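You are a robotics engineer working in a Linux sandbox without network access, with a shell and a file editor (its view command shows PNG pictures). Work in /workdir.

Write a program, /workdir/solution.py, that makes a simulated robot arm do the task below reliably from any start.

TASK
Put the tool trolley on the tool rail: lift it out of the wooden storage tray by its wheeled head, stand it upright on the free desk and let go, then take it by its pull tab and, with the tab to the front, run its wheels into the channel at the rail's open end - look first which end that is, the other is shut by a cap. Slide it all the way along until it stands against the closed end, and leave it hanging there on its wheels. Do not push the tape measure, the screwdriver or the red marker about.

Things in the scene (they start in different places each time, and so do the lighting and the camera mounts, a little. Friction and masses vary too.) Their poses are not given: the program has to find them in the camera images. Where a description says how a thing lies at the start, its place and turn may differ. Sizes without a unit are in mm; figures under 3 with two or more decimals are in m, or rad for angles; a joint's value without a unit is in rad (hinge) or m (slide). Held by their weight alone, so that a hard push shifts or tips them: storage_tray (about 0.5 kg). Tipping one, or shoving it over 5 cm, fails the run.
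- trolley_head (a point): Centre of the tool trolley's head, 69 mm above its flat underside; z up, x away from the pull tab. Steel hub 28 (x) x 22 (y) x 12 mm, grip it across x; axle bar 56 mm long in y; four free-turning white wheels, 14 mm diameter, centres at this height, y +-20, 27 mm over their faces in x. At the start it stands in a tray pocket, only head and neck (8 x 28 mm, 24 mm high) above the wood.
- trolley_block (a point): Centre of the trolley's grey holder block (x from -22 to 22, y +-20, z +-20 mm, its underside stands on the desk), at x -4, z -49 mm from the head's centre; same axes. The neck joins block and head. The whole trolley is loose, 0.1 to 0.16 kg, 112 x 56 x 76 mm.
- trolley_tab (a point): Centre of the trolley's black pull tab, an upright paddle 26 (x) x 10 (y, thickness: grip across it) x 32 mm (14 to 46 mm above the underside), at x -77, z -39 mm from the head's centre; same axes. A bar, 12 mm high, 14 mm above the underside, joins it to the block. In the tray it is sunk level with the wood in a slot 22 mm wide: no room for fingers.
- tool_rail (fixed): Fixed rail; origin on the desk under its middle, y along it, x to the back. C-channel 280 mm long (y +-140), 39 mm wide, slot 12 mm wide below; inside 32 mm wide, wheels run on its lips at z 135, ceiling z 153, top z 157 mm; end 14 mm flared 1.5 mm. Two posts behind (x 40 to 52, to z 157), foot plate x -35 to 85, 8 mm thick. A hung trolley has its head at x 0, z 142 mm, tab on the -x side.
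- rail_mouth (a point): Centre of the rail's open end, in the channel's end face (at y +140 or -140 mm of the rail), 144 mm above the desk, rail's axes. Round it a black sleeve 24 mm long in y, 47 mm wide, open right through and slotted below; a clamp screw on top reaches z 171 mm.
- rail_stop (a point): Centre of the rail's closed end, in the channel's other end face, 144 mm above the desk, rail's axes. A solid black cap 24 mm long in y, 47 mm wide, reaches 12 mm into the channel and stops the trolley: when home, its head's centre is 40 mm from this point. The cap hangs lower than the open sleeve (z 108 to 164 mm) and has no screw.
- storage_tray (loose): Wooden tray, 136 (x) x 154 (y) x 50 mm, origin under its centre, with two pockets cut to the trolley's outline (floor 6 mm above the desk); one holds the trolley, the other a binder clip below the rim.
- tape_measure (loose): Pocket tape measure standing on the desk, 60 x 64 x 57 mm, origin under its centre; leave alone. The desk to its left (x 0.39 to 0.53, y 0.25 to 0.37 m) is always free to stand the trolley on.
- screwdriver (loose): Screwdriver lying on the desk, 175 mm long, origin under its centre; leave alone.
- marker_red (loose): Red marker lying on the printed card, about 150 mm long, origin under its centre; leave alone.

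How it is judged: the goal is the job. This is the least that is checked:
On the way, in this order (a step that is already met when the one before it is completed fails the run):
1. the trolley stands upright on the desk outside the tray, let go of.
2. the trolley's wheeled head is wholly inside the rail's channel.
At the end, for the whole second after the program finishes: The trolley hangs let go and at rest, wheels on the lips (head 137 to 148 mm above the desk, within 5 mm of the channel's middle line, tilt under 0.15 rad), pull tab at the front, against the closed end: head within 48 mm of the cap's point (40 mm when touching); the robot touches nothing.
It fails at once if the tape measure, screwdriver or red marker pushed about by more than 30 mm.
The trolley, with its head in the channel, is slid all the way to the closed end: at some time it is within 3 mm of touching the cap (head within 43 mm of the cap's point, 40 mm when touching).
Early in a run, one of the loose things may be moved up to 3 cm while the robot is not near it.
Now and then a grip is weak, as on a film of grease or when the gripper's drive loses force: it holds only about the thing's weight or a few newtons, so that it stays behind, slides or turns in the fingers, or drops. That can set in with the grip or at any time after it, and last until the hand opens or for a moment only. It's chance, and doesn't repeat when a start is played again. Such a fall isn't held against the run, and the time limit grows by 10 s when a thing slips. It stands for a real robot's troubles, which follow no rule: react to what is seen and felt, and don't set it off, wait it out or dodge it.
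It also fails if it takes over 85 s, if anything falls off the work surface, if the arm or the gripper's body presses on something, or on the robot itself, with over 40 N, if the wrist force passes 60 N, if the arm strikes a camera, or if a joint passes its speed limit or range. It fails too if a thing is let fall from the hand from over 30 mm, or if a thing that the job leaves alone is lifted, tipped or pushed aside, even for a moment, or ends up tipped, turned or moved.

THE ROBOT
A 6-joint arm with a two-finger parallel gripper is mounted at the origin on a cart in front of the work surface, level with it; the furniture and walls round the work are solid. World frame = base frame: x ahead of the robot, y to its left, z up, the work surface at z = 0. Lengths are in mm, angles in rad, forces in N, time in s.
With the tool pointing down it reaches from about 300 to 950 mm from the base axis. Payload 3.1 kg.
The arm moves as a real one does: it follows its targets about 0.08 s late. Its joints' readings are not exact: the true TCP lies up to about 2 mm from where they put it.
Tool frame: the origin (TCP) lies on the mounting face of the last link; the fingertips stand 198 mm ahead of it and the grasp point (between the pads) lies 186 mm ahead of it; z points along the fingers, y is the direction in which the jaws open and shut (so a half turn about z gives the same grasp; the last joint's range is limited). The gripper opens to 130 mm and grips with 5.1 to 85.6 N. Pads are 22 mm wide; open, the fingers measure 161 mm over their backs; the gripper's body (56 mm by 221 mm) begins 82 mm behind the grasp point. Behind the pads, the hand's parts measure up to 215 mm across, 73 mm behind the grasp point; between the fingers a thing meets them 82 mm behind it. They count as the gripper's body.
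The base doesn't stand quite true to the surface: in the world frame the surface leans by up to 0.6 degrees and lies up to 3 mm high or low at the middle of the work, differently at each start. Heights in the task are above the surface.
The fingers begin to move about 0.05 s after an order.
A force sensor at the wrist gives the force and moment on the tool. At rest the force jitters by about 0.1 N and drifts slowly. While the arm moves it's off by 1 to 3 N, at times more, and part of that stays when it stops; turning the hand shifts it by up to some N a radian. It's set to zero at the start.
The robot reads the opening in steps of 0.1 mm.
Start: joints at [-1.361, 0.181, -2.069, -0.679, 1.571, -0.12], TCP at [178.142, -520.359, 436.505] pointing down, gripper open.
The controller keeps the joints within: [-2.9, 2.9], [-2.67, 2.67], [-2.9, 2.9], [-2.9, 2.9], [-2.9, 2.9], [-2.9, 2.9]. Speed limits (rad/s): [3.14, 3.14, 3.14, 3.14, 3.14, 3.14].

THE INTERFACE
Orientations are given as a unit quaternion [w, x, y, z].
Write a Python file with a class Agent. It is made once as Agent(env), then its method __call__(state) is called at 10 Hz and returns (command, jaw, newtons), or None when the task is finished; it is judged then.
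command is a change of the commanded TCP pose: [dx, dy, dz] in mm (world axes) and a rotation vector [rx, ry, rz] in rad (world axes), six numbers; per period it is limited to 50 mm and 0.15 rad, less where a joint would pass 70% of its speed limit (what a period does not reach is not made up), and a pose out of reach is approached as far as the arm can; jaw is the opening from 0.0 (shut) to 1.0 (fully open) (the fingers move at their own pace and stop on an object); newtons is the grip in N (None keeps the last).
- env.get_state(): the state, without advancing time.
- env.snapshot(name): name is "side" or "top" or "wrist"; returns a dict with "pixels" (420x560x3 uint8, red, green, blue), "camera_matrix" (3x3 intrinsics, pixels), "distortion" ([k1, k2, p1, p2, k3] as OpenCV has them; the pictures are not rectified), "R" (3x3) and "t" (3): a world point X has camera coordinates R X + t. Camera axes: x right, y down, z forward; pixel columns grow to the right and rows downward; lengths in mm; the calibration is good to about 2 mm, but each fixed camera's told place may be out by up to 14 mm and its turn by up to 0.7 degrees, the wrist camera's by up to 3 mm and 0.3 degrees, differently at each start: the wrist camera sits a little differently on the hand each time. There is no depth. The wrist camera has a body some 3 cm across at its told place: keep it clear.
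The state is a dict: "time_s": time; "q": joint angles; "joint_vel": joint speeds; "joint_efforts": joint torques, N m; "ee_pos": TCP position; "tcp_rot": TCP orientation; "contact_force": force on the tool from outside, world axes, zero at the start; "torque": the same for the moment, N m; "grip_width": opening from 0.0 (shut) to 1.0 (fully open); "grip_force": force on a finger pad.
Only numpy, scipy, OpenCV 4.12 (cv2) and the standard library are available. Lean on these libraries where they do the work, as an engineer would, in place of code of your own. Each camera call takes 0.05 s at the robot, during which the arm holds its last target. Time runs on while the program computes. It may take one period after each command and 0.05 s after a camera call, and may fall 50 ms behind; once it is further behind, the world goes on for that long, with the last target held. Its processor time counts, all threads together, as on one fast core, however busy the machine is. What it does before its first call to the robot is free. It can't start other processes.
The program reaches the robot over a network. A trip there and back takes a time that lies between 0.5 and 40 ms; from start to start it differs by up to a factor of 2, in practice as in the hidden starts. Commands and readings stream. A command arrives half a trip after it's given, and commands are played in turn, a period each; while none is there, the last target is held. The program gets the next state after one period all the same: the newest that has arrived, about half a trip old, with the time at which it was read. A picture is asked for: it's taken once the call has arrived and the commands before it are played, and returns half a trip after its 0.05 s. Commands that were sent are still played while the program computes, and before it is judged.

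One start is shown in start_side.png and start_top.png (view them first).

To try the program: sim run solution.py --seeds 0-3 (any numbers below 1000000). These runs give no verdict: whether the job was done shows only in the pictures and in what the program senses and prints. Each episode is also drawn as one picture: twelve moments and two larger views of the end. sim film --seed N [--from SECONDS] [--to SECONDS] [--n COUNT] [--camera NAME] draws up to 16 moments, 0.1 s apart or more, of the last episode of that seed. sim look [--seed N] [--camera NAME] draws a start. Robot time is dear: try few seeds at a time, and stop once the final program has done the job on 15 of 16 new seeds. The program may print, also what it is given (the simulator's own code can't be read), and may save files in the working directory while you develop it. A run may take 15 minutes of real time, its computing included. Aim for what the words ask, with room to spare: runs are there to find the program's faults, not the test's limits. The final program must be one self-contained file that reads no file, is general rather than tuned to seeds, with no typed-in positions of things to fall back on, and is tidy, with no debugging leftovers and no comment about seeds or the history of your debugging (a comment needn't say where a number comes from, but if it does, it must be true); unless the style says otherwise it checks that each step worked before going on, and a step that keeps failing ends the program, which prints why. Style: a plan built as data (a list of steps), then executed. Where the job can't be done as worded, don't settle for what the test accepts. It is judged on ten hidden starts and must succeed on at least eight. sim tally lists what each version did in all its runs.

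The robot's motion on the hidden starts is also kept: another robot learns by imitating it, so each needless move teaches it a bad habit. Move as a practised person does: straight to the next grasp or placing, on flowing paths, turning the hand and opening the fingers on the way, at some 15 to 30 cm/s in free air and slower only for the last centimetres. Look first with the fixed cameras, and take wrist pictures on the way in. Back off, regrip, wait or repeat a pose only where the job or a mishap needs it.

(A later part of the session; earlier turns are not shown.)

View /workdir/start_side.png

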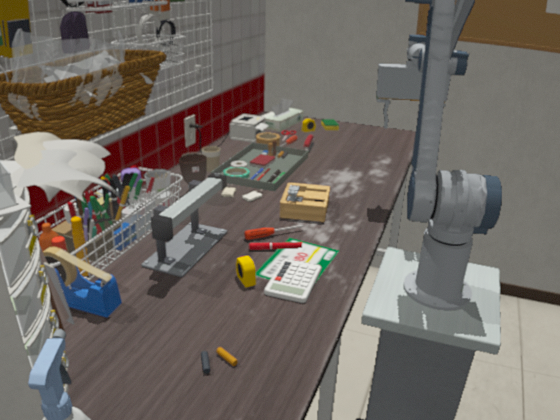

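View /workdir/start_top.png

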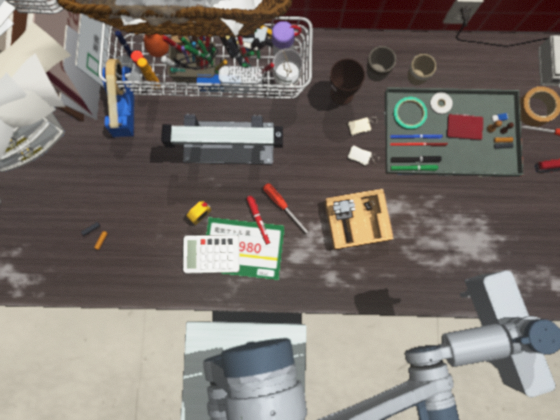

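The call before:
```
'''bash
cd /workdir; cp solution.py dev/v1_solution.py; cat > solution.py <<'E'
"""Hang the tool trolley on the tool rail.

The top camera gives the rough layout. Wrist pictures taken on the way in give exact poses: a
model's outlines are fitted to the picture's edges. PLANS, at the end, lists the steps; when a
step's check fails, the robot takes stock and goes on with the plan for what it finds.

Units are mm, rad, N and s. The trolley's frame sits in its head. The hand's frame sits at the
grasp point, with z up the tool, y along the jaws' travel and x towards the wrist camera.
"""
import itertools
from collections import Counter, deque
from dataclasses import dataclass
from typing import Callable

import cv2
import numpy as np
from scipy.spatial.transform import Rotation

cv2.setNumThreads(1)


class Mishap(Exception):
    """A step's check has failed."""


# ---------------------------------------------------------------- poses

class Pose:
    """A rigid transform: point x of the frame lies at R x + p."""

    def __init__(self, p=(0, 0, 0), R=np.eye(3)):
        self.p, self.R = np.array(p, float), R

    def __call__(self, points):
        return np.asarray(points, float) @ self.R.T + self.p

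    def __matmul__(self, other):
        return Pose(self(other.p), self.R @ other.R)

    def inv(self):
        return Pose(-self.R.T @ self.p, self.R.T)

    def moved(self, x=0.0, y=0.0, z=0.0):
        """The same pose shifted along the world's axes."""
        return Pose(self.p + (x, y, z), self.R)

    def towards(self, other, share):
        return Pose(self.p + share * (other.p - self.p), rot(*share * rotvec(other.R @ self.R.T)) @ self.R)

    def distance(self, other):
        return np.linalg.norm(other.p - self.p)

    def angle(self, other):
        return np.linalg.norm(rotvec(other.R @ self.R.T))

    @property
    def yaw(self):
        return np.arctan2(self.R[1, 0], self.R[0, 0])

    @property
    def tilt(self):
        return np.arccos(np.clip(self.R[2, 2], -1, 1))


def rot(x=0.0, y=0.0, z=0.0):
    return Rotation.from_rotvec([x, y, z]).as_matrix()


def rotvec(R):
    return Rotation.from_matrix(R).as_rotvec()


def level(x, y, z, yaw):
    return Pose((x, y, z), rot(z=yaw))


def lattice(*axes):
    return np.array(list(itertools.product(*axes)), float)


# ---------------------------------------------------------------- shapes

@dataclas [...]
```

```text
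seed 7: ran (34.73 s)
  peaks (forces smoothed over 0.04 s; joint_speed as a share of its limit): {'wrist_N': 15.09, 'joint_speed': 0.38}
  printed:
         . survey the desk 0.0 R 0.57 [632.99 149.41   0.  ] [ 0.   -0.   -6.28]
         . sight the tray 1.9 T 0.82 [ 435.28 -225.93   72.27] [ 0.71 -0.26 27.96]
         . reach for the head 2.5 T 0.89 [ 435.2  -226.56   73.25] [ 0.83 -0.52 27.94]
         . set it down 6.4 T 0.75 inhand [ 1.2  -0.24  1.11] [ 0.55 -0.06  0.33]
         . reach for the tab 9.3 T 0.84 [464.88 304.16  71.49] [ 0.57 -0.02 -5.85]
    'lift it by the tab' failed: the grip has gone weak.
       !! weak take stock 10.74 25.2 9.9
         . take stock 11.1 T 0.69 inhand [ 1.76  1.61 -3.74] [-0.4   2.66  0.32]
    -- put it back 11.1
         . find the trolley 12.1 T 0.70 [464.85 305.32  72.35] [ 0.08  0.17 -5.81]
    -- reach for the tab 12.1
         . reach for the tab 12.3 T 0.71 [464.83 305.33  72.32] [ 0.03  0.17 -5.82]
         . lift it by the tab 13.2 T 0.68 inhand [ 0.08  1.28 -0.17] [0.05 0.23 0.1 ]
    'carry it to the open end' failed: the grip has gone weak.
       !! weak take stock 13.62 25.2 9.9
         . take stock 14.1 T 0.76 inhand [ 2.14  1.69 -7.04] [-0.07  4.73  0.23]
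    -- carry it to the open end 14.1
         . sight the mouth 15.3 R 0.87 mouth [645.1 287.3 147.3] [ 0.02 -0.04 -5.73]
         . sight the mouth 15.3 T 0.68 inhand [ 2.17  1.66 -7.06] [-0.15  4.75  0.22]
    'line up with the channel' failed: the hand did not get where it was sent.
         . take stock 23.8 T 0.67 inhand [ 1.67  1.4  -6.32] [0.15 3.91 0.13]
    -- line up with the channel 23.8
    'line up with the channel' failed: the way is blocked.
         . take stock 24.6 T 0.68 inhand [ 1.63  1.32 -6.09] [0.22 3.76 0.03]
    -- line up with the channel 24.6
    'line up with the channel' failed: the way is blocked.
         . take stock 25.4 T 0.72 inhand [ 1.64  1.35 -6.34] [0.36 3.92 0.1 ]
    -- line up with the channel 25.4
    Giving up: 'line up with the channel' has failed 4 times; the hand did not get where it was sent.
seed 8: ran (22.96 s)
  peaks (forces smoothed over 0.04 s; joint_speed as a share of its limit): {'wrist_N': 15.62, 'joint_speed': 0.39}
  printed:
         . survey the desk 0.0 R 0.97 [522.94  31.3    0.  ] [-0.   -0.    6.32]
         . sight the tray 1.9 T 0.70 [ 506.73 -220.57   76.92] [  0.65   0.52 -14.65]
         . reach for the head 2.5 T 0.87 [ 504.82 -219.81   73.34] [  0.7   -0.13 -15.02]
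         . set it down 7.6 T 0.82 inhand [1.32 0.52 0.07] [0.15 0.74 0.15]
         . reach for the tab 10.8 T 0.82 [498.95 337.25  67.08] [0.2  0.12 6.87]
         . lift it by the tab 12.6 T 0.63 inhand [ 0.03  1.05 -0.6 ] [-0.44  0.71 -0.23]
         . sight the mouth 15.6 R 0.70 mouth [535.7 -97.4 142.4] [0.04 0.02 6.67]
         . sight the mouth 15.6 T 0.65 inhand [ 0.05  1.06 -0.62] [-0.4   0.71 -0.25]
         . line up with the cha 16.6 T 0.61 inhand [ 0.04  1.05 -0.47] [-0.43  0.7  -0.3 ]
         . line up with the cha 16.6 R 0.84 mouth [535.2 -97.6 142.4] [0.01 0.02 6.64]
         . run the wheels in 17.7 T 0.73 inhand [-0.09  1.22 -0.48] [-0.74  0.51 -0.26]
         . run the wheels in 17.7 R 0.88 mouth [535.3 -97.7 142.8] [0.15 0.04 6.66]
         . check that it hangs  21.6 T 0.83 onrail [  0.41  99.36 143.61] [-0.33 -0.1   0.11]
    The trolley hangs against the closed end.
seed 7 drawn, picture: /workdir/pics/film_30_7.png
seed 8 drawn, picture: /workdir/pics/film_30_8.png
2 run

 0.00 survey the d [ 178.6 -519.7  247.8] v  0 yaw -1.24 F [0. 0. 0.] T [ 0.01 -0.   -0.  ] w 130.0 g 0 cpu 58 
 0.27 sight the tr [ 178.6 -519.7  247.8] v  0 yaw -1.24 F [-0.2 -0.1 -0.1] T [-0.03  0.02  0.02] w 130.0 g 0 cpu 0 
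 0.37 sight the tr [ 179.3 -517.9  248.6] v 20 yaw -1.24 F [-0.9 -1.2  0. ] T [-0.08 -0.03 -0.01] w 130.0 g 0 cpu 0 
 0.47 sight the tr [ 188.5 -507.8  247.2] v137 yaw -1.24 F [-2.  -1.2 -0.1] T [-0.1   0.12 -0.01] w 130.0 g 0 cpu 0 
 0.57 sight the tr [ 202.7 -492.4  244.6] v211 yaw -1.23 F [-1.1 -1.5  0.3] T [-0.08  0.1  -0.  ] w 130.0 g 0 cpu 0 
 0.67 sight the tr [ 220.7 -472.6  241.1] v269 yaw -1.22 F [-0.9 -0.1 -1.3] T [ 0.    0.02 -0.  ] w 130.0 g 0 cpu 0 
 0.77 sight the tr [ 239.8 -451.6  237.3] v286 yaw -1.20 F [-0.  -1.  -0.4] T [ 0.01  0.01 -0.  ] w 130.0 g 0 cpu 0 
 0.87 sight the tr [ 259.8 -430.1  233.4] v296 yaw -1.19 F [-1.3  0.4 -1. ] T [0.03 0.03 0.01] w 130.0 g 0 cpu 0 
 0.97 sight the tr [ 278.9 -409.1  229.5] v286 yaw -1.18 F [-0.4 -0.7  0.1] T [ 0.01  0.02 -0.01] w 130.0 g 0 cpu 0 
 1.07 sight the tr [ 297.3 -388.3  225.7] v280 yaw -1.17 F [-0.8 -0.9 -0.2] T [ 0.01  0.02 -0.01] w 130.0 g 0 cpu 0 
 1.17 sight the tr [ 315.7 -367.5  221.8] v280 yaw -1.16 F [ 0.5  0.3 -0.8] T [ 0.01  0.01 -0.  ] w 130.0 g 0 cpu 0 
 1.27 sight the tr [ 334.2 -346.8  218.8] v278 yaw -1.15 F [0.8 0.4 0.2] T [0.03 0.02 0.  ] w 130.0 g 0 cpu 0 
 1.37 sight the tr [ 352.6 -326.1  215.4] v279 yaw -1.13 F [-0.8 -1.  -0.7] T [ 0.03  0.01 -0.  ] w 130.0 g 0 cpu 0 
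 1.47 sight the tr [ 371.  -305.3  211.6] v279 yaw -1.12 F [0.5 1.1 0.4] T [ 0.02  0.02 -0.  ] w 130.0 g 0 cpu 0 
 1.57 sight the tr [ 389.4 -284.6  207.7] v280 yaw -1.11 F [ 0.2 -2.2  0.4] T [0.01 0.01 0.01] w 130.0 g 0 cpu 0 
 1.67 sight the tr [ 406.9 -263.5  203.2] v277 yaw -1.10 F [-0.9 -0.   1. ] T [ 0.09 -0.08  0.  ] w 130.0 g 0 cpu 10 
 1.86 reach for th [ 423.8 -242.6  198.2] v142 yaw -1.09 F [-1.2 -0.5  0.5] T [0.03 0.05 0.01] w 130.0 g 0 cpu 103 
 1.96 reach for th [ 431.6 -236.   196.7] v103 yaw -1.08 F [1.1 0.5 0.3] T [-0.01 -0.   -0.01] w 129.5 g 0 cpu 0 
 2.06 reach for th [ 440.  -228.7  191. ] v124 yaw -1.08 F [3.  2.4 1.4] T [ 0.24 -0.22 -0.  ] w 109.2 g 0 cpu 1 
 2.16 reach for th [ 440.7 -226.9  178.9] v121 yaw -1.08 F [ 0.4  0.1 -0.1] T [0.05 0.01 0.  ] w 80.5 g 0 cpu 1 
 2.26 reach for th [ 439.9 -226.2  163.2] v158 yaw -1.08 F [-1.3  0.6  0.6] T [ 0.02  0.02 -0.  ] w 55.5 g 0 cpu 7 
 2.45 reach for th [ 436.5 -228.3  139.6] v124 yaw -1.08 F [-3.1 -4.4  3.8] T [-0.57  0.44  0.01] w 50.1 g 0 cpu 39 
 2.55 reach for th [ 438.3 -225.9  127. ] v128 yaw -1.08 F [ 1.5  3.4 -0.2] T [ 0.36 -0.18  0.  ] w 50.0 g 0 cpu 0 
 2.65 reach for th [ 436.7 -227.3  112.9] v142 yaw -1.08 F [-0.9 -1.5 -0.1] T [-0.16  0.12  0.  ] w 50.0 g 0 cpu 0 
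 2.75 reach for th [ 436.6 -227.3  101.2] v116 yaw -1.08 F [ 1.3 -0.3 -0.4] T [0.   0.01 0.  ] w 50.0 g 0 cpu 0 
 2.85 reach for th [ 436.6 -227.2   91.5] v 96 yaw -1.08 F [ 0.4  0.1 -1. ] T [ 0.    0.   -0.01] w 50.0 g 0 cpu 0 
 2.95 reach for th [ 436.9 -226.8   84.3] v 72 yaw -1.08 F [ 0.  -0.4 -0.1] T [-0.01 -0.01  0.  ] w 50.0 g 0 cpu 0 
 3.05 reach for th [ 436.6 -226.5   78.9] v 54 yaw -1.08 F [ 0.1  0.1 -0.6] T [-0.    0.01  0.  ] w 50.0 g 0 cpu 0 
 3.15 grip the hea [ 436.1 -226.5   75.3] v 35 yaw -1.08 F [ 0.4 -0.3 -0.6] T [ 0.01 -0.   -0.  ] w 50.0 g 0 cpu 0 
 3.25 grip the hea [ 435.7 -226.6   73.7] v 16 yaw -1.08 F [-0.1 -0.3 -0.5] T [0.01 0.   0.  ] w 49.6 g 0 cpu 0 
 3.35 grip the hea [ 435.5 -226.8   73.5] v  4 yaw -1.08 F [ 0.8 -0.7 -0.3] T [-0.07 -0.07 -0.01] w 29.2 g 0 cpu 0 
 3.45 lift it out  [ 435.3 -226.9   73.5] v  1 yaw -1.08 F [ 0.2 -0.3  0.1] T [-0.03 -0.05 -0.  ] w 27.5 g 60 cpu 0 
 3.55 lift it out  [ 435.3 -226.9   73.5] v  0 yaw -1.08 F [ 0.1 -0.3  0.3] T [-0.06 -0.06 -0.  ] w 27.5 g 60 cpu 0 
 3.65 lift it out  [ 434.7 -226.    74.5] v 14 yaw -1.08 F [ 0.6  0.6 -2. ] T [ 0.07 -0.08  0.  ] w 27.5 g 60 cpu 0 
 3.75 lift it out  [ 433.7 -225.3   79. ] v 46 yaw -1.08 F [-0.6  0.1 -1.7] T [ 0.02  0.02 -0.  ] w 27.5 g 60 cpu 0 
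 3.85 carry it to  [ 434.2 -225.6   87.5] v 85 yaw -1.08 F [-0.2 -0.5 -1.1] T [-0.01 -0.02 -0.  ] w 27.5 g 60 cpu 2 
 3.95 carry it to  [ 434.4 -225.7   98.2] v106 yaw -1.08 F [-0.2 -0.9 -0.8] T [ 0.02 -0.01 -0.  ] w 27.5 g 60 cpu 0 
 4.05 carry it to  [ 434.4 -225.8  109.3] v111 yaw -1.08 F [ 0.6  0.8 -1.9] T [ 0.    0.01 -0.  ] w 27.5 g 60 cpu 0 
 4.15 carry it to  [ 434.4 -225.7  121.1] v117 yaw -1.08 F [-0.9 -1.4 -0.7] T [-0.03 -0.02 -0.  ] w 27.5 g 60 cpu 0 
 4.25 carry it to  [ 433.6 -224.   132.1] v111 yaw -1.09 F [ 0.6 -1.7 -1.4] T [-0.06 -0.08 -0.01] w 27.5 g 60 cpu 0 
 4.35 carry it to  [ 434.6 -214.5  140.9] v129 yaw -1.10 F [-0.8 -1.3 -1.2] T [-0.08  0.05 -0.  ] w 27.5 g 60 cpu 0 
 4.45 carry it to  [ 437.1 -198.2  147.7] v178 yaw -1.12 F [ 0.4 -1.1 -1. ] T [-0.16  0.02 -0.  ] w 27.5 g 60 cpu 0 
 4.55 carry it to  [ 438.4 -174.   149.6] v243 yaw -1.15 F [ 0.2 -0.7 -0.5] T [-0.07 -0.    0.  ] w 27.5 g 60 cpu 0 
 4.65 carry it to  [ 439.2 -145.9  149. ] v281 yaw -1.18 F [-1.3 -0.  -1.9] T [ 0.02  0.02 -0.  ] w 27.5 g 60 cpu 0 
 4.75 carry it to  [ 441.1 -116.9  149.1] v290 yaw -1.21 F [-0.3  0.5 -1.5] T [ 0.    0.01 -0.  ] w 27.5 g 60 cpu 0 
 4.85 carry it to  [443.  -87.5 149. ] v294 yaw -1.24 F [-1.1 -0.5 -2. ] T [-0.    0.02  0.01] w 27.5 g 60 cpu 0 
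 4.95 carry it to  [444.5 -59.5 149.1] v280 yaw -1.27 F [-0.1 -0.4 -0.6] T [0.02 0.01 0.  ] w 27.5 g 60 cpu 0 
 5.05 carry it to  [446.  -31.6 149. ] v280 yaw -1.31 F [-0.4  0.9 -1.8] T [ 0.01  0.01 -0.01] w 27.5 g 60 cpu 0 
 5.15 carry it to  [447.   -3.5 149. ] v280 yaw -1.34 F [ 1.  -1.3 -1.9] T [ 0.01 -0.03 -0.  ] w 27.5 g 60 cpu 0 
 5.25 carry it to  [447.5  24.5 149.3] v280 yaw -1.37 F [ 0.8 -0.5 -0.4] T [0.01 0.05 0.01] w 27.5 g 60 cpu 0 
 5.35 carry it to  [449.3  52.4 149.9] v279 yaw -1.40 F [ 0.3 -1.6 -2.3] T [0.02 0.01 0.01] w 27.5 g 60 cpu 0 
 5.45 carry it to  [450.7  80.3 149.9] v279 yaw -1.43 F [ 0.3  0.7 -1. ] T [0.02 0.02 0.  ] w 27.5 g 60 cpu 0 
 5.55 carry it to  [452.1 108.2 149.9] v279 yaw -1.46 F [-0.4  0.4 -1.2] T [ 0.01  0.02 -0.  ] w 27.5 g 60 cpu 0 
 5.65 carry it to  [453.6 136.  149.9] v279 yaw -1.49 F [-0.4 -0.2 -2.2] T [0.01 0.02 0.01] w 27.5 g 60 cpu 0 
 5.75 carry it to  [455.  163.9 149.9] v279 yaw -1.53 F [-0.8 -0.  -1. ] T [ 0.02  0.02 -0.01] w 27.5 g 60 cpu 0 
 5.85 carry it to  [456.4 191.9 149.9] v279 yaw -1.56 F [-1.1 -0.5  0.6] T [0.03 0.02 0.  ] w 27.5 g 60 cpu 1 
 5.95 carry it to  [457.9 219.8 149.9] v279 yaw -1.59 F [-1.9 -0.4 -1.7] T [ 0.02  0.02 -0.  ] w 27.5 g 60 cpu 0 
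 6.05 carry it to  [459.4 247.5 149.9] v277 yaw -1.62 F [-0.3  1.9 -1.7] T [ 0.15  0.03 -0.  ] w 27.5 g 60 cpu 0 
 6.15 carry it to  [460.7 271.  147.6] v236 yaw -1.65 F [-0.1  2.2 -0.3] T [0.19 0.   0.  ] w 27.5 g 60 cpu 0 
 6.25 set it down  [460.6 287.4 140.9] v177 yaw -1.67 F [-0.9  2.8 -0.1] T [0.17 0.05 0.  ] w 27.5 g 60 cpu 9 
 6.44 set it down  [461.4 299.  128.7] v 87 yaw -1.68 F [-0.5 -0.2  1.2] T [-0.05  0.07 -0.  ] w 27.5 g 60 cpu 81 
 6.54 set it down  [464.3 301.4 120.6] v 89 yaw -1.68 F [ 0.4  0.8 -0.8] T [ 0.05 -0.05 -0.  ] w 27.5 g 60 cpu 0 
 6.64 set it down  [464.1 301.7 108.7] v119 yaw -1.68 F [ 1.1 -0.2 -0.6] T [ 0.01 -0.    0.  ] w 27.5 g 60 cpu 0 
 6.74 set it down  [463.9 301.6  98.5] v101 yaw -1.68 F [-0.8 -0.9 -1.2] T [ 0.01 -0.01 -0.  ] w 27.5 g 60 cpu 0 
 6.84 set it down  [463.2 301.5  90.2] v 83 yaw -1.68 F [ 0.1 -0.6 -1.6] T [ 0.02 -0.01 -0.  ] w 27.5 g 60 cpu 0 
 6.94 set it down  [462.6 301.4  83.6] v 65 yaw -1.69 F [-0.4 -0.5 -1.1] T [ 0.02 -0.   -0.01] w 27.5 g 60 cpu 0 
 7.04 set it down  [462.1 301.4  78.7] v 49 yaw -1.69 F [-0.5  0.4 -1. ] T [ 0.02 -0.    0.  ] w 27.5 g 60 cpu 0 
 7.14 set it down  [461.8 301.4  75.2] v 34 yaw -1.69 F [-0.2 -0.2 -1.1] T [ 0.03 -0.   -0.01] w 27.5 g 60 cpu 0 
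 7.24 set it down  [461.8 301.3  73. ] v 22 yaw -1.69 F [-0.   0.  -0.7] T [ 0.02  0.   -0.01] w 27.5 g 60 cpu 0 
 7.34 leave it sta [462.3 301.5  71.7] v 14 yaw -1.68 F [-2.2 -1.4  8.6] T [-0.29  0.56  0.01] w 27.5 g 60 cpu 0 
 7.44 leave it sta [463.5 302.   71.6] v 12 yaw -1.68 F [-2.7 -1.7 12. ] T [-0.29  0.6   0.02] w 27.9 g 8 cpu 0 
 7.54 reach for th [462.  301.4  70.5] v 20 yaw -1.68 F [-0.8 -0.6  0.4] T [-0.03  0.05  0.  ] w 44.9 g 0 cpu 0 
 7.64 reach for th [461.2 301.   70.2] v  9 yaw -1.68 F [ 0.5  0.1 -0.9] T [ 0.02 -0.02  0.  ] w 49.3 g 0 cpu 0 
 7.74 reach for th [461.  300.9  73.4] v 32 yaw -1.68 F [ 0.4  0.1 -1.4] T [ 0.03 -0.01 -0.  ] w 49.9 g 0 cpu 0 
 7.84 reach for th [461.6 301.2  81. ] v 76 yaw -1.68 F [ 0.7 -0.3 -1.2] T [ 0.03 -0.02 -0.01] w 50.0 g 0 cpu 0 
 7.94 reach for th [461.7 301.5  91.2] v102 yaw -1.67 F [ 0.4  0.2 -0.2] T [ 0.03 -0.02 -0.  ] w 50.0 g 0 cpu 0 
 8.04 reach for th [460.4 301.7 101.6] v104 yaw -1.64 F [0.2 0.1 1. ] T [ 0.02 -0.02 -0.01] w 50.0 g 0 cpu 1 
 8.14 reach for th [458.3 302.6 109.4] v 81 yaw -1.57 F [-0.6  0.6  0.5] T [ 0.    0.01 -0.01] w 50.0 g 0 cpu 0 
 8.24 reach for th [454.6 303.6 113.5] v 56 yaw -1.48 F [ 0.7 -0.5  0.7] T [ 0.03 -0.03 -0.  ] w 50.0 g 0 cpu 0 
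 8.34 reach for th [447.8 303.7 113.2] v 67 yaw -1.36 F [ 0.4 -0.3 -1.7] T [ 0.01  0.02 -0.  ] w 50.0 g 0 cpu 0 
 8.44 reach for th [441.8 304.2 113.2] v 60 yaw -1.23 F [-0.1  1.1 -0.3] T [ 0.02 -0.   -0.  ] w 50.0 g 0 cpu 0 
 8.54 reach for th [435.7 304.9 113.4] v 60 yaw -1.10 F [-1.1  0.8 -0.4] T [0.02 0.01 0.  ] w 50.0 g 0 cpu 0 
 8.64 reach for th [429.7 305.7 113.5] v 61 yaw -0.98 F [0.5 0.7 0.1] T [0.02 0.01 0.  ] w 50.0 g 0 cpu 0 
 8.74 reach for th [423.7 306.4 113.7] v 60 yaw -0.85 F [ 0.2 -0.2 -0.7] T [ 0.01  0.01 -0.  ] w 50.0 g 0 cpu 0 
 8.84 reach for th [417.7 307.  113.9] v 60 yaw -0.73 F [ 0.2 -0.4 -0. ] T [0.02 0.01 0.  ] w 50.0 g 0 cpu 1 
 8.94 reach for th [411.7 307.6 114. ] v 60 yaw -0.60 F [-0.5 -0.1  0.3] T [ 0.01  0.01 -0.  ] w 50.0 g 0 cpu 0 
 9.04 reach for th [405.7 308.2 114.2] v 60 yaw -0.48 F [0.2 0.1 0. ] T [0.01 0.01 0.  ] w 50.0 g 0 cpu 0 
 9.14 reach for th [399.9 308.9 114.3] v 58 yaw -0.35 F [ 1.2 -0.2  0.2] T [0.02 0.04 0.  ] w 50.0 g 0 cpu 13 
 9.34 reach for th [394.2 309.7 112.9] v 29 yaw -0.23 F [ 0.5 -0.2  1.3] T [ 0.01 -0.02 -0.01] w 50.0 g 0 cpu 34 
 9.44 reach for th [391.8 310.  107.9] v 55 yaw -0.17 F [-0.8 -0.9  0.6] T [-0.02  0.03  0.01] w 50.0 g 0 cpu 0 
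 9.54 reach for th [389.7 310.6  98.2] v 98 yaw -0.13 F [-0.3  0.6  0.6] T [0.   0.07 0.01] w 50.0 g 0 cpu 0 
 9.64 reach for th [389.2 311.2  85. ] v132 yaw -0.11 F [-0.6  0.8  0.2] T [0.02 0.03 0.01] w 50.0 g 0 cpu 0 
 9.74 reach for th [389.4 311.7  71.5] v134 yaw -0.11 F [-0.1 -0.1 -0.7] T [0.01 0.02 0.  ] w 50.0 g 0 cpu 0 
 9.84 reach for th [389.7 312.3  59.8] v117 yaw -0.11 F [-0.1  0.6 -0.3] T [ 0.02  0.   -0.  ] w 50.0 g 0 cpu 0 
 9.94 reach for th [389.8 312.6  50. ] v 97 yaw -0.10 F [ 0.2 -0.5 -0.4] T [ 0.02  0.   -0.01] w 50.0 g 0 cpu 0 
10.04 reach for th [389.6 312.6  42.8] v 72 yaw -0.10 F [-0.3  0.5 -0.7] T [0.01 0.01 0.  ] w 50.0 g 0 cpu 0 
10.14 reach for th [389.1 312.4  37.5] v 53 yaw -0.10 F [-0.2  0.2 -0.6] T [0.01 0.01 0.01] w 50.0 g 0 cpu 0 
10.24 grip the tab [388.8 312.2  34.2] v 32 yaw -0.10 F [-0.1  0.4 -0.6] T [0.01 0.01 0.  ] w 50.0 g 0 cpu 0 
10.34 grip the tab [388.6 312.1  33. ] v 12 yaw -0.10 F [-0.4  0.1 -0.3] T [ 0.01  0.01 -0.  ] w 49.6 g 0 cpu 0 
10.44 grip the tab [388.5 312.1  32.8] v  2 yaw -0.10 F [-0.3  0.1 -0. ] T [0.02 0.01 0.  ] w 29.2 g 0 cpu 0 
10.54 lift it by t [388.6 312.   32.8] v  1 yaw -0.11 F [-0.3 -0.   1.2] T [-0.01  0.03 -0.01] w 9.6 g 80 cpu 0 
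< truncated lines 155-257 >
21.52 line up with [575.7 339.2 112.1] v  0 yaw -0.11 F [-3.8 -1.1  9.5] T [-0.19 -0.17 -0.11] w 9.6 g 80 cpu 0 [  1.5 185.8 148.1]
21.62 line up with [575.7 339.2 112.1] v  0 yaw -0.11 F [-3.8 -1.3  9.6] T [-0.18 -0.16 -0.11] w 9.6 g 80 cpu 0 [  1.5 185.8 148.1]
21.72 line up with [575.6 339.2 112.1] v  0 yaw -0.11 F [-3.7 -1.2  9.6] T [-0.19 -0.17 -0.12] w 9.6 g 80 cpu 0 [  1.5 185.8 148.1]
21.82 line up with [575.6 339.2 112.1] v  0 yaw -0.11 F [-3.7 -1.3  9.5] T [-0.18 -0.17 -0.11] w 9.6 g 80 cpu 0 [  1.5 185.8 148.1]
21.92 line up with [575.6 339.2 112.1] v  0 yaw -0.11 F [-3.8 -1.2  9.6] T [-0.18 -0.17 -0.1 ] w 9.6 g 80 cpu 0 [  1.5 185.8 148.1]
22.02 line up with [575.6 339.2 112.1] v  0 yaw -0.11 F [-3.8 -1.1  9.6] T [-0.19 -0.17 -0.1 ] w 9.6 g 80 cpu 0 [  1.5 185.8 148.1]
22.12 line up with [575.6 339.2 112.1] v  0 yaw -0.11 F [-3.6 -1.3  9.6] T [-0.18 -0.17 -0.12] w 9.6 g 80 cpu 0 [  1.5 185.8 148.1]
22.22 line up with [575.7 339.2 112.1] v  0 yaw -0.11 F [-3.7 -1.2  9.7] T [-0.18 -0.17 -0.11] w 9.6 g 80 cpu 0 [  1.5 185.8 148.1]
22.32 line up with [575.6 339.2 112.1] v  0 yaw -0.11 F [-3.7 -1.1  9.6] T [-0.18 -0.17 -0.12] w 9.6 g 80 cpu 0 [  1.5 185.8 148.1]
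22.42 line up with [575.6 339.2 112.1] v  0 yaw -0.11 F [-3.6 -1.1  9.6] T [-0.19 -0.16 -0.11] w 9.6 g 80 cpu 0 [  1.5 185.8 148.1]
22.52 line up with [575.6 339.2 112.1] v  0 yaw -0.11 F [-3.8 -1.1  9.6] T [-0.18 -0.17 -0.11] w 9.6 g 80 cpu 0 [  1.5 185.8 148.1]
22.62 line up with [575.7 339.2 112.1] v  0 yaw -0.11 F [-3.7 -1.2  9.6] T [-0.19 -0.16 -0.11] w 9.6 g 80 cpu 0 [  1.5 185.8 148.1]
22.72 line up with [575.6 339.2 112.1] v  0 yaw -0.11 F [-3.8 -1.3  9.6] T [-0.18 -0.17 -0.12] w 9.6 g 80 cpu 0 [  1.5 185.8 148.1]
22.82 line up with [575.6 339.2 112.1] v  0 yaw -0.11 F [-3.8 -1.2  9.7] T [-0.19 -0.17 -0.11] w 9.6 g 80 cpu 0 [  1.5 185.8 148.1]
22.92 line up with [575.6 339.2 112.1] v  0 yaw -0.11 F [-3.7 -1.2  9.5] T [-0.18 -0.17 -0.11] w 9.6 g 80 cpu 0 [  1.5 185.8 148.1]
23.02 line up with [575.6 339.2 112.1] v  0 yaw -0.11 F [-3.7 -1.2  9.7] T [-0.19 -0.17 -0.11] w 9.6 g 80 cpu 0 [  1.5 185.8 148.1]
23.12 line up with [575.6 339.2 112.1] v  0 yaw -0.11 F [-3.8 -1.2  9.6] T [-0.18 -0.17 -0.11] w 9.6 g 80 cpu 0 [  1.5 185.8 148.1]
23.22 line up with [575.7 339.2 112.1] v  0 yaw -0.11 F [-3.9 -1.3  9.6] T [-0.18 -0.16 -0.11] w 9.6 g 80 cpu 0 [  1.5 185.8 148.1]
23.32 take stock   [575.6 339.2 112.1] v  0 yaw -0.11 F [-3.8 -1.2  9.6] T [-0.18 -0.17 -0.11] w 9.6 g 80 cpu 0 
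23.42 take stock   [575.6 339.2 112.1] v  0 yaw -0.11 F [-3.7 -1.2  9.6] T [-0.18 -0.17 -0.1 ] w 9.6 g 80 cpu 0 
23.52 take stock   [576.  339.3 112.4] v  5 yaw -0.11 F [-2.9 -1.3  9. ] T [-0.21 -0.17 -0.12] w 9.6 g 80 cpu 0 
23.62 take stock   [576.3 339.4 112.6] v  3 yaw -0.11 F [-2.8 -1.3  8.7] T [-0.21 -0.28 -0.13] w 9.6 g 80 cpu 3 
23.81 line up with [576.3 339.4 112.6] v  0 yaw -0.11 F [-2.7 -1.4  8.8] T [-0.21 -0.29 -0.13] w 9.6 g 80 cpu 51 [  1.7 186.  149. ]
23.91 line up with [576.3 339.4 112.6] v  0 yaw -0.11 F [-2.5 -1.3  8.8] T [-0.18 -0.41 -0.12] w 9.6 g 80 cpu 0 [  1.7 186.  149. ]
24.01 line up with [576.3 339.4 112.5] v  0 yaw -0.11 F [-2.3 -1.1 10.1] T [-0.16 -0.58 -0.11] w 9.6 g 80 cpu 1 [  1.7 186.  148.8]
24.11 take stock   [576.2 339.4 112.4] v  1 yaw -0.10 F [-2.4 -1.2 12.1] T [-0.16 -0.74 -0.11] w 9.6 g 80 cpu 0 
24.21 take stock   [576.3 339.3 112.3] v  0 yaw -0.10 F [-3.6 -1.6 13.8] T [-0.22 -0.69 -0.14] w 9.6 g 80 cpu 0 
24.31 take stock   [576.9 339.7 113.2] v 11 yaw -0.10 F [-3.3 -1.8 11.2] T [-0.35 -0.29 -0.21] w 9.6 g 80 cpu 0 
24.41 take stock   [577.2 339.8 113.3] v  2 yaw -0.10 F [-3.6 -1.9 10.7] T [-0.34 -0.31 -0.19] w 9.6 g 80 cpu 5 
24.60 line up with [577.2 339.8 113.3] v  0 yaw -0.10 F [-3.5 -2.  10.9] T [-0.35 -0.32 -0.18] w 9.6 g 80 cpu 50 [  2.8 186.6 149.3]
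24.70 line up with [577.2 339.8 113.3] v  0 yaw -0.10 F [-3.6 -1.9 10.8] T [-0.34 -0.32 -0.19] w 9.6 g 80 cpu 0 [  2.8 186.6 149.3]
24.80 line up with [577.2 339.8 113.3] v  0 yaw -0.10 F [-3.9 -2.1 11. ] T [-0.39 -0.27 -0.2 ] w 9.6 g 80 cpu 0 [  2.8 186.6 149.2]
24.90 take stock   [577.2 339.8 113.3] v  0 yaw -0.10 F [-4.3 -2.3 11.2] T [-0.41 -0.19 -0.22] w 9.6 g 80 cpu 0 
25.00 take stock   [577.2 339.7 113.3] v  1 yaw -0.10 F [-2.3 -1.3 11.2] T [-0.24 -0.62 -0.15] w 9.6 g 80 cpu 0 
25.10 take stock   [577.7 340.  113.9] v  8 yaw -0.10 F [-2.8 -1.7  9.9] T [-0.35 -0.32 -0.2 ] w 9.6 g 80 cpu 0 
25.20 take stock   [578.  340.2 114. ] v  3 yaw -0.10 F [-3.  -1.6 10. ] T [-0.29 -0.31 -0.16] w 9.6 g 80 cpu 3 
25.39 line up with [578.  340.2 114. ] v  0 yaw -0.10 F [-3.2 -1.7 10.2] T [-0.29 -0.32 -0.16] w 9.6 g 80 cpu 47 [  3.9 187.2 149.3]
25.49 line up with [578.  340.2 114. ] v  0 yaw -0.10 F [-3.1 -1.5 10.1] T [-0.29 -0.33 -0.15] w 9.6 g 80 cpu 0 [  3.9 187.3 149.3]
25.59 line up with [578.  340.2 114.1] v  0 yaw -0.10 F [-3.1 -1.6  9.9] T [-0.31 -0.26 -0.17] w 9.6 g 80 cpu 0 [  3.9 187.3 149.3]
25.69 line up with [577.9 339.9 114. ] v  2 yaw -0.10 F [ 0.2 -0.2  8. ] T [ 0.06 -0.84 -0.01] w 9.6 g 80 cpu 0 [  3.7 187.  149.4]
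25.79 line up with [577.8 339.4 113.9] v  6 yaw -0.10 F [1.8 1.1 7.1] T [ 0.24 -1.22  0.05] w 9.6 g 80 cpu 0 [  3.6 186.8 149.5]
25.89 line up with [577.4 339.  113.6] v  6 yaw -0.10 F [2.  1.1 7.5] T [ 0.34 -1.28  0.1 ] w 9.6 g 80 cpu 0 [  3.1 186.4 149.3]
25.99 line up with [577.2 339.  113.6] v  1 yaw -0.10 F [1.8 1.1 7.6] T [ 0.32 -1.28  0.09] w 9.6 g 80 cpu 0 [  3.  186.4 149.3]
26.09 line up with [577.2 339.  113.6] v  0 yaw -0.10 F [2.  1.1 7.7] T [ 0.31 -1.28  0.09] w 9.6 g 80 cpu 0 [  3.  186.4 149.3]
26.19 line up with [577.2 339.  113.6] v  0 yaw -0.10 F [2.  1.1 7.7] T [ 0.31 -1.28  0.09] w 9.6 g 80 cpu 0 [  3.  186.4 149.3]
26.29 line up with [577.2 339.  113.6] v  0 yaw -0.10 F [2.  1.  7.6] T [ 0.31 -1.28  0.09] w 9.6 g 80 cpu 0 [  3.  186.4 149.3]
26.39 line up with [577.2 339.  113.6] v  0 yaw -0.10 F [2.  1.2 7.7] T [ 0.32 -1.27  0.09] w 9.6 g 80 cpu 0 [  3.  186.4 149.3]
26.49 line up with [577.2 339.  113.6] v  0 yaw -0.10 F [1.8 0.9 7.6] T [ 0.32 -1.27  0.09] w 9.6 g 80 cpu 1 [  3.  186.4 149.3]
26.59 line up with [577.2 339.  113.6] v  0 yaw -0.10 F [2.  1.  7.7] T [ 0.31 -1.28  0.09] w 9.6 g 80 cpu 0 [  3.  186.4 149.3]
26.69 line up with [577.2 339.  113.6] v  0 yaw -0.10 F [1.9 1.1 7.6] T [ 0.32 -1.27  0.09] w 9.6 g 80 cpu 0 [  3.  186.4 149.3]
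26.79 line up with [577.2 339.  113.6] v  0 yaw -0.10 F [2.  1.  7.6] T [ 0.31 -1.28  0.09] w 9.6 g 80 cpu 0 [  3.  186.4 149.3]
26.89 line up with [577.2 339.  113.6] v  0 yaw -0.10 F [2.  1.1 7.7] T [ 0.32 -1.28  0.09] w 9.6 g 80 cpu 0 [  3.  186.4 149.3]
26.99 line up with [577.2 339.  113.6] v  0 yaw -0.10 F [1.9 1.1 7.6] T [ 0.31 -1.28  0.09] w 9.6 g 80 cpu 1 [  3.  186.4 149.3]
27.09 line up with [577.2 339.  113.6] v  0 yaw -0.10 F [2.  1.  7.7] T [ 0.31 -1.28  0.09] w 9.6 g 80 cpu 0 [  3.  186.4 149.3]
27.19 line up with [577.2 339.  113.6] v  0 yaw -0.10 F [1.9 1.  7.6] T [ 0.3  -1.27  0.09] w 9.6 g 80 cpu 0 [  3.  186.4 149.3]
27.29 line up with [577.2 339.  113.6] v  0 yaw -0.10 F [1.9 1.  7.6] T [ 0.31 -1.28  0.09] w 9.6 g 80 cpu 0 [  3.  186.4 149.3]
27.39 line up with [577.2 339.  113.6] v  0 yaw -0.10 F [2.  1.1 7.6] T [ 0.31 -1.27  0.09] w 9.6 g 80 cpu 0 [  3.  186.4 149.3]
27.49 line up with [577.2 339.  113.6] v  0 yaw -0.10 F [2.  1.1 7.6] T [ 0.32 -1.28  0.1 ] w 9.6 g 80 cpu 0 [  3.  186.4 149.3]
27.59 line up with [577.2 339.  113.6] v  0 yaw -0.10 F [2.  1.1 7.6] T [ 0.31 -1.28  0.09] w 9.6 g 80 cpu 0 [  3.  186.4 149.3]
27.69 line up with [577.2 339.  113.6] v  0 yaw -0.10 F [2.  1.  7.7] T [ 0.32 -1.28  0.09] w 9.6 g 80 cpu 0 [  3.  186.4 149.3]
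27.79 line up with [577.2 339.  113.6] v  0 yaw -0.10 F [2.  1.  7.7] T [ 0.31 -1.28  0.09] w 9.6 g 80 cpu 0 [  3.  186.4 149.3]
27.89 line up with [577.2 339.  113.6] v  0 yaw -0.10 F [1.8 1.  7.6] T [ 0.31 -1.28  0.09] w 9.6 g 80 cpu 0 [  3.  186.4 149.3]
27.99 line up with [577.2 339.  113.6] v  0 yaw -0.10 F [2.  1.  7.6] T [ 0.32 -1.28  0.09] w 9.6 g 80 cpu 0 [  3.  186.4 149.3]
28.09 line up with [577.2 339.  113.6] v  0 yaw -0.10 F [1.8 1.1 7.6] T [ 0.31 -1.27  0.09] w 9.6 g 80 cpu 0 [  3.  186.4 149.3]
28.19 line up with [577.2 339.  113.6] v  0 yaw -0.10 F [1.8 0.9 7.7] T [ 0.31 -1.28  0.09] w 9.6 g 80 cpu 0 [  3.  186.4 149.3]
28.29 line up with [577.2 339.  113.6] v  0 yaw -0.10 F [1.9 1.1 7.6] T [ 0.32 -1.27  0.09] w 9.6 g 80 cpu 0 [  3.  186.4 149.3]
28.39 line up with [577.2 339.  113.6] v  0 yaw -0.10 F [1.9 1.  7.7] T [ 0.32 -1.28  0.09] w 9.6 g 80 cpu 0 [  3.  186.4 149.3]
28.49 line up with [577.2 339.  113.6] v  0 yaw -0.10 F [1.9 1.1 7.8] T [ 0.32 -1.28  0.09] w 9.6 g 80 cpu 0 [  3.  186.4 149.3]
28.59 line up with [577.2 339.  113.6] v  0 yaw -0.10 F [2.  1.  7.7] T [ 0.3  -1.28  0.09] w 9.6 g 80 cpu 0 [  3.  186.4 149.3]
28.69 line up with [577.2 339.  113.6] v  0 yaw -0.10 F [1.9 1.  7.7] T [ 0.31 -1.28  0.09] w 9.6 g 80 cpu 0 [  3.  186.4 149.3]
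28.79 line up with [577.2 339.  113.6] v  0 yaw -0.10 F [2.  1.  7.7] T [ 0.31 -1.28  0.09] w 9.6 g 80 cpu 0 [  3.  186.4 149.3]
28.89 line up with [577.2 339.  113.6] v  0 yaw -0.10 F [2.  1.  7.6] T [ 0.32 -1.28  0.09] w 9.6 g 80 cpu 0 [  3.  186.4 149.3]
28.99 line up with [577.2 339.  113.6] v  0 yaw -0.10 F [1.9 1.  7.6] T [ 0.31 -1.27  0.1 ] w 9.6 g 80 cpu 0 [  3.  186.4 149.3]
29.09 line up with [577.2 339.  113.6] v  0 yaw -0.10 F [2.  1.  7.7] T [ 0.31 -1.27  0.09] w 9.6 g 80 cpu 0 [  3.  186.3 149.3]
29.19 line up with [577.2 339.  113.6] v  0 yaw -0.10 F [2.  1.1 7.7] T [ 0.32 -1.28  0.09] w 9.6 g 80 cpu 0 [  3.  186.4 149.3]
29.29 line up with [577.2 339.  113.6] v  0 yaw -0.10 F [1.9 0.9 7.6] T [ 0.31 -1.29  0.08] w 9.6 g 80 cpu 0 [  3.  186.4 149.3]
29.39 line up with [577.2 339.  113.6] v  0 yaw -0.10 F [2.1 1.1 7.7] T [ 0.31 -1.28  0.09] w 9.6 g 80 cpu 0 [  3.  186.4 149.3]
29.49 line up with [577.2 339.  113.6] v  0 yaw -0.10 F [2.  1.  7.7] T [ 0.32 -1.27  0.09] w 9.6 g 80 cpu 0 [  3.  186.4 149.3]
29.59 line up with [577.2 339.  113.6] v  0 yaw -0.10 F [2.  1.2 7.7] T [ 0.31 -1.27  0.09] w 9.6 g 80 cpu 0 [  3.  186.4 149.3]
29.69 line up with [577.2 339.  113.6] v  0 yaw -0.10 F [2.  1.  7.6] T [ 0.31 -1.28  0.09] w 9.6 g 80 cpu 0 [  3.  186.4 149.3]
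29.79 line up with [577.2 339.  113.6] v  0 yaw -0.10 F [1.9 1.  7.6] T [ 0.31 -1.28  0.09] w 9.6 g 80 cpu 0 [  3.  186.4 149.3]
29.89 line up with [577.2 339.  113.6] v  0 yaw -0.10 F [1.8 1.1 7.5] T [ 0.31 -1.27  0.08] w 9.6 g 80 cpu 0 [  3.  186.4 149.3]
29.99 line up with [577.2 339.  113.6] v  0 yaw -0.10 F [1.9 1.  7.6] T [ 0.31 -1.28  0.09] w 9.6 g 80 cpu 0 [  3.  186.4 149.3]
30.09 line up with [577.2 339.  113.6] v  0 yaw -0.10 F [2.  1.1 7.7] T [ 0.31 -1.28  0.09] w 9.6 g 80 cpu 0 [  3.  186.4 149.3]
30.19 line up with [577.2 339.  113.6] v  0 yaw -0.10 F [2.  1.  7.6] T [ 0.32 -1.28  0.09] w 9.6 g 80 cpu 0 [  3.  186.4 149.3]
30.29 line up with [577.2 339.  113.6] v  0 yaw -0.10 F [1.9 0.9 7.7] T [ 0.31 -1.28  0.09] w 9.6 g 80 cpu 0 [  3.  186.3 149.3]
30.39 line up with [577.2 339.  113.6] v  0 yaw -0.10 F [1.9 1.  7.6] T [ 0.31 -1.28  0.09] w 9.6 g 80 cpu 0 [  3.  186.4 149.3]
30.49 line up with [577.2 339.  113.6] v  0 yaw -0.10 F [2.  1.  7.7] T [ 0.31 -1.27  0.08] w 9.6 g 80 cpu 0 [  3.  186.4 149.3]
30.59 line up with [577.2 339.  113.6] v  0 yaw -0.10 F [2.  1.  7.6] T [ 0.32 -1.28  0.09] w 9.6 g 80 cpu 0 [  3.  186.4 149.3]
30.69 line up with [577.2 339.  113.6] v  0 yaw -0.10 F [2.  1.1 7.6] T [ 0.31 -1.27  0.09] w 9.6 g 80 cpu 0 [  3.  186.4 149.3]
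30.79 line up with [577.2 339.  113.6] v  0 yaw -0.10 F [2.1 1.  7.6] T [ 0.31 -1.28  0.09] w 9.6 g 80 cpu 0 [  3.  186.4 149.3]
30.89 line up with [577.2 339.  113.6] v  0 yaw -0.10 F [1.9 1.1 7.6] T [ 0.31 -1.28  0.09] w 9.6 g 80 cpu 0 [  3.  186.4 149.3]
30.99 line up with [577.2 339.  113.6] v  0 yaw -0.10 F [1.9 1.  7.6] T [ 0.31 -1.27  0.09] w 9.6 g 80 cpu 0 [  3.  186.4 149.3]
31.09 line up with [577.2 339.  113.6] v  0 yaw -0.10 F [2.  1.1 7.6] T [ 0.31 -1.28  0.1 ] w 9.6 g 80 cpu 0 [  3.  186.4 149.3]
31.19 line up with [577.2 339.  113.6] v  0 yaw -0.10 F [1.8 1.  7.6] T [ 0.31 -1.28  0.09] w 9.6 g 80 cpu 0 [  3.  186.4 149.3]
31.29 line up with [577.2 339.  113.6] v  0 yaw -0.10 F [2.1 1.1 7.6] T [ 0.31 -1.28  0.09] w 9.6 g 80 cpu 0 [  3.  186.4 149.3]
31.39 line up with [577.2 339.  113.6] v  0 yaw -0.10 F [2.  1.1 7.6] T [ 0.31 -1.28  0.1 ] w 9.6 g 80 cpu 0 [  3.  186.4 149.3]
31.49 line up with [577.2 339.  113.6] v  0 yaw -0.10 F [1.9 1.  7.6] T [ 0.31 -1.28  0.09] w 9.6 g 80 cpu 0 [  3.  186.4 149.3]
31.59 line up with [577.2 339.  113.6] v  0 yaw -0.10 F [2.  1.1 7.5] T [ 0.31 -1.28  0.09] w 9.6 g 80 cpu 0 [  3.  186.4 149.3]
31.69 line up with [577.2 339.  113.6] v  0 yaw -0.10 F [1.9 1.2 7.6] T [ 0.31 -1.28  0.08] w 9.6 g 80 cpu 0 [  3.  186.4 149.3]
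31.79 line up with [577.2 339.  113.6] v  0 yaw -0.10 F [2.  1.1 7.7] T [ 0.31 -1.27  0.09] w 9.6 g 80 cpu 0 [  3.  186.3 149.3]
31.89 line up with [577.2 339.  113.6] v  0 yaw -0.10 F [1.9 1.  7.5] T [ 0.31 -1.28  0.09] w 9.6 g 80 cpu 0 [  3.  186.4 149.3]
31.99 line up with [577.2 339.  113.6] v  0 yaw -0.10 F [1.9 1.1 7.6] T [ 0.32 -1.28  0.09] w 9.6 g 80 cpu 0 [  3.  186.4 149.3]
32.09 line up with [577.2 339.  113.6] v  0 yaw -0.10 F [2.  1.1 7.6] T [ 0.32 -1.28  0.09] w 9.6 g 80 cpu 0 [  3.  186.4 149.3]
32.19 line up with [577.2 339.  113.6] v  0 yaw -0.10 F [1.9 1.2 7.6] T [ 0.31 -1.27  0.09] w 9.6 g 80 cpu 0 [  3.  186.4 149.3]
32.29 line up with [577.2 339.  113.6] v  0 yaw -0.10 F [1.9 1.1 7.7] T [ 0.31 -1.28  0.09] w 9.6 g 80 cpu 0 [  3.  186.3 149.3]
32.39 line up with [577.2 339.  113.6] v  0 yaw -0.10 F [2.1 1.1 7.6] T [ 0.31 -1.28  0.09] w 9.6 g 80 cpu 0 [  3.  186.4 149.3]
32.49 line up with [577.2 339.  113.6] v  0 yaw -0.10 F [2.  1.1 7.7] T [ 0.32 -1.28  0.09] w 9.6 g 80 cpu 0 [  3.  186.4 149.3]
32.59 line up with [577.2 339.  113.6] v  0 yaw -0.10 F [2.  1.1 7.5] T [ 0.32 -1.28  0.09] w 9.6 g 80 cpu 0 [  3.  186.4 149.3]
32.69 line up with [577.2 339.  113.6] v  0 yaw -0.10 F [1.8 1.1 7.5] T [ 0.31 -1.28  0.09] w 9.6 g 80 cpu 0 [  3.  186.4 149.3]
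32.79 line up with [577.2 339.  113.6] v  0 yaw -0.10 F [2.  0.9 7.4] T [ 0.31 -1.27  0.1 ] w 9.6 g 80 cpu 0 [  3.  186.4 149.3]
32.89 line up with [577.2 339.  113.6] v  0 yaw -0.10 F [1.9 1.1 7.6] T [ 0.31 -1.27  0.09] w 9.6 g 80 cpu 0 [  3.  186.4 149.3]
32.99 line up with [577.2 339.  113.6] v  0 yaw -0.10 F [2.1 1.1 7.7] T [ 0.32 -1.27  0.09] w 9.6 g 80 cpu 1 [  3.  186.4 149.3]
33.09 line up with [577.2 339.  113.5] v  0 yaw -0.10 F [1.9 1.1 7.7] T [ 0.32 -1.28  0.1 ] w 9.6 g 80 cpu 0 [  3.  186.4 149.3]
33.19 line up with [577.2 339.  113.6] v  0 yaw -0.10 F [1.9 1.  7.7] T [ 0.31 -1.28  0.09] w 9.6 g 80 cpu 0 [  3.  186.4 149.3]
33.29 line up with [577.2 339.  113.6] v  0 yaw -0.10 F [2.  1.1 7.7] T [ 0.31 -1.28  0.1 ] w 9.6 g 80 cpu 0 [  3.  186.3 149.3]
33.39 line up with [577.2 339.  113.6] v  0 yaw -0.10 F [2.1 1.  7.7] T [ 0.31 -1.28  0.09] w 9.6 g 80 cpu 0 [  3.  186.4 149.3]
```

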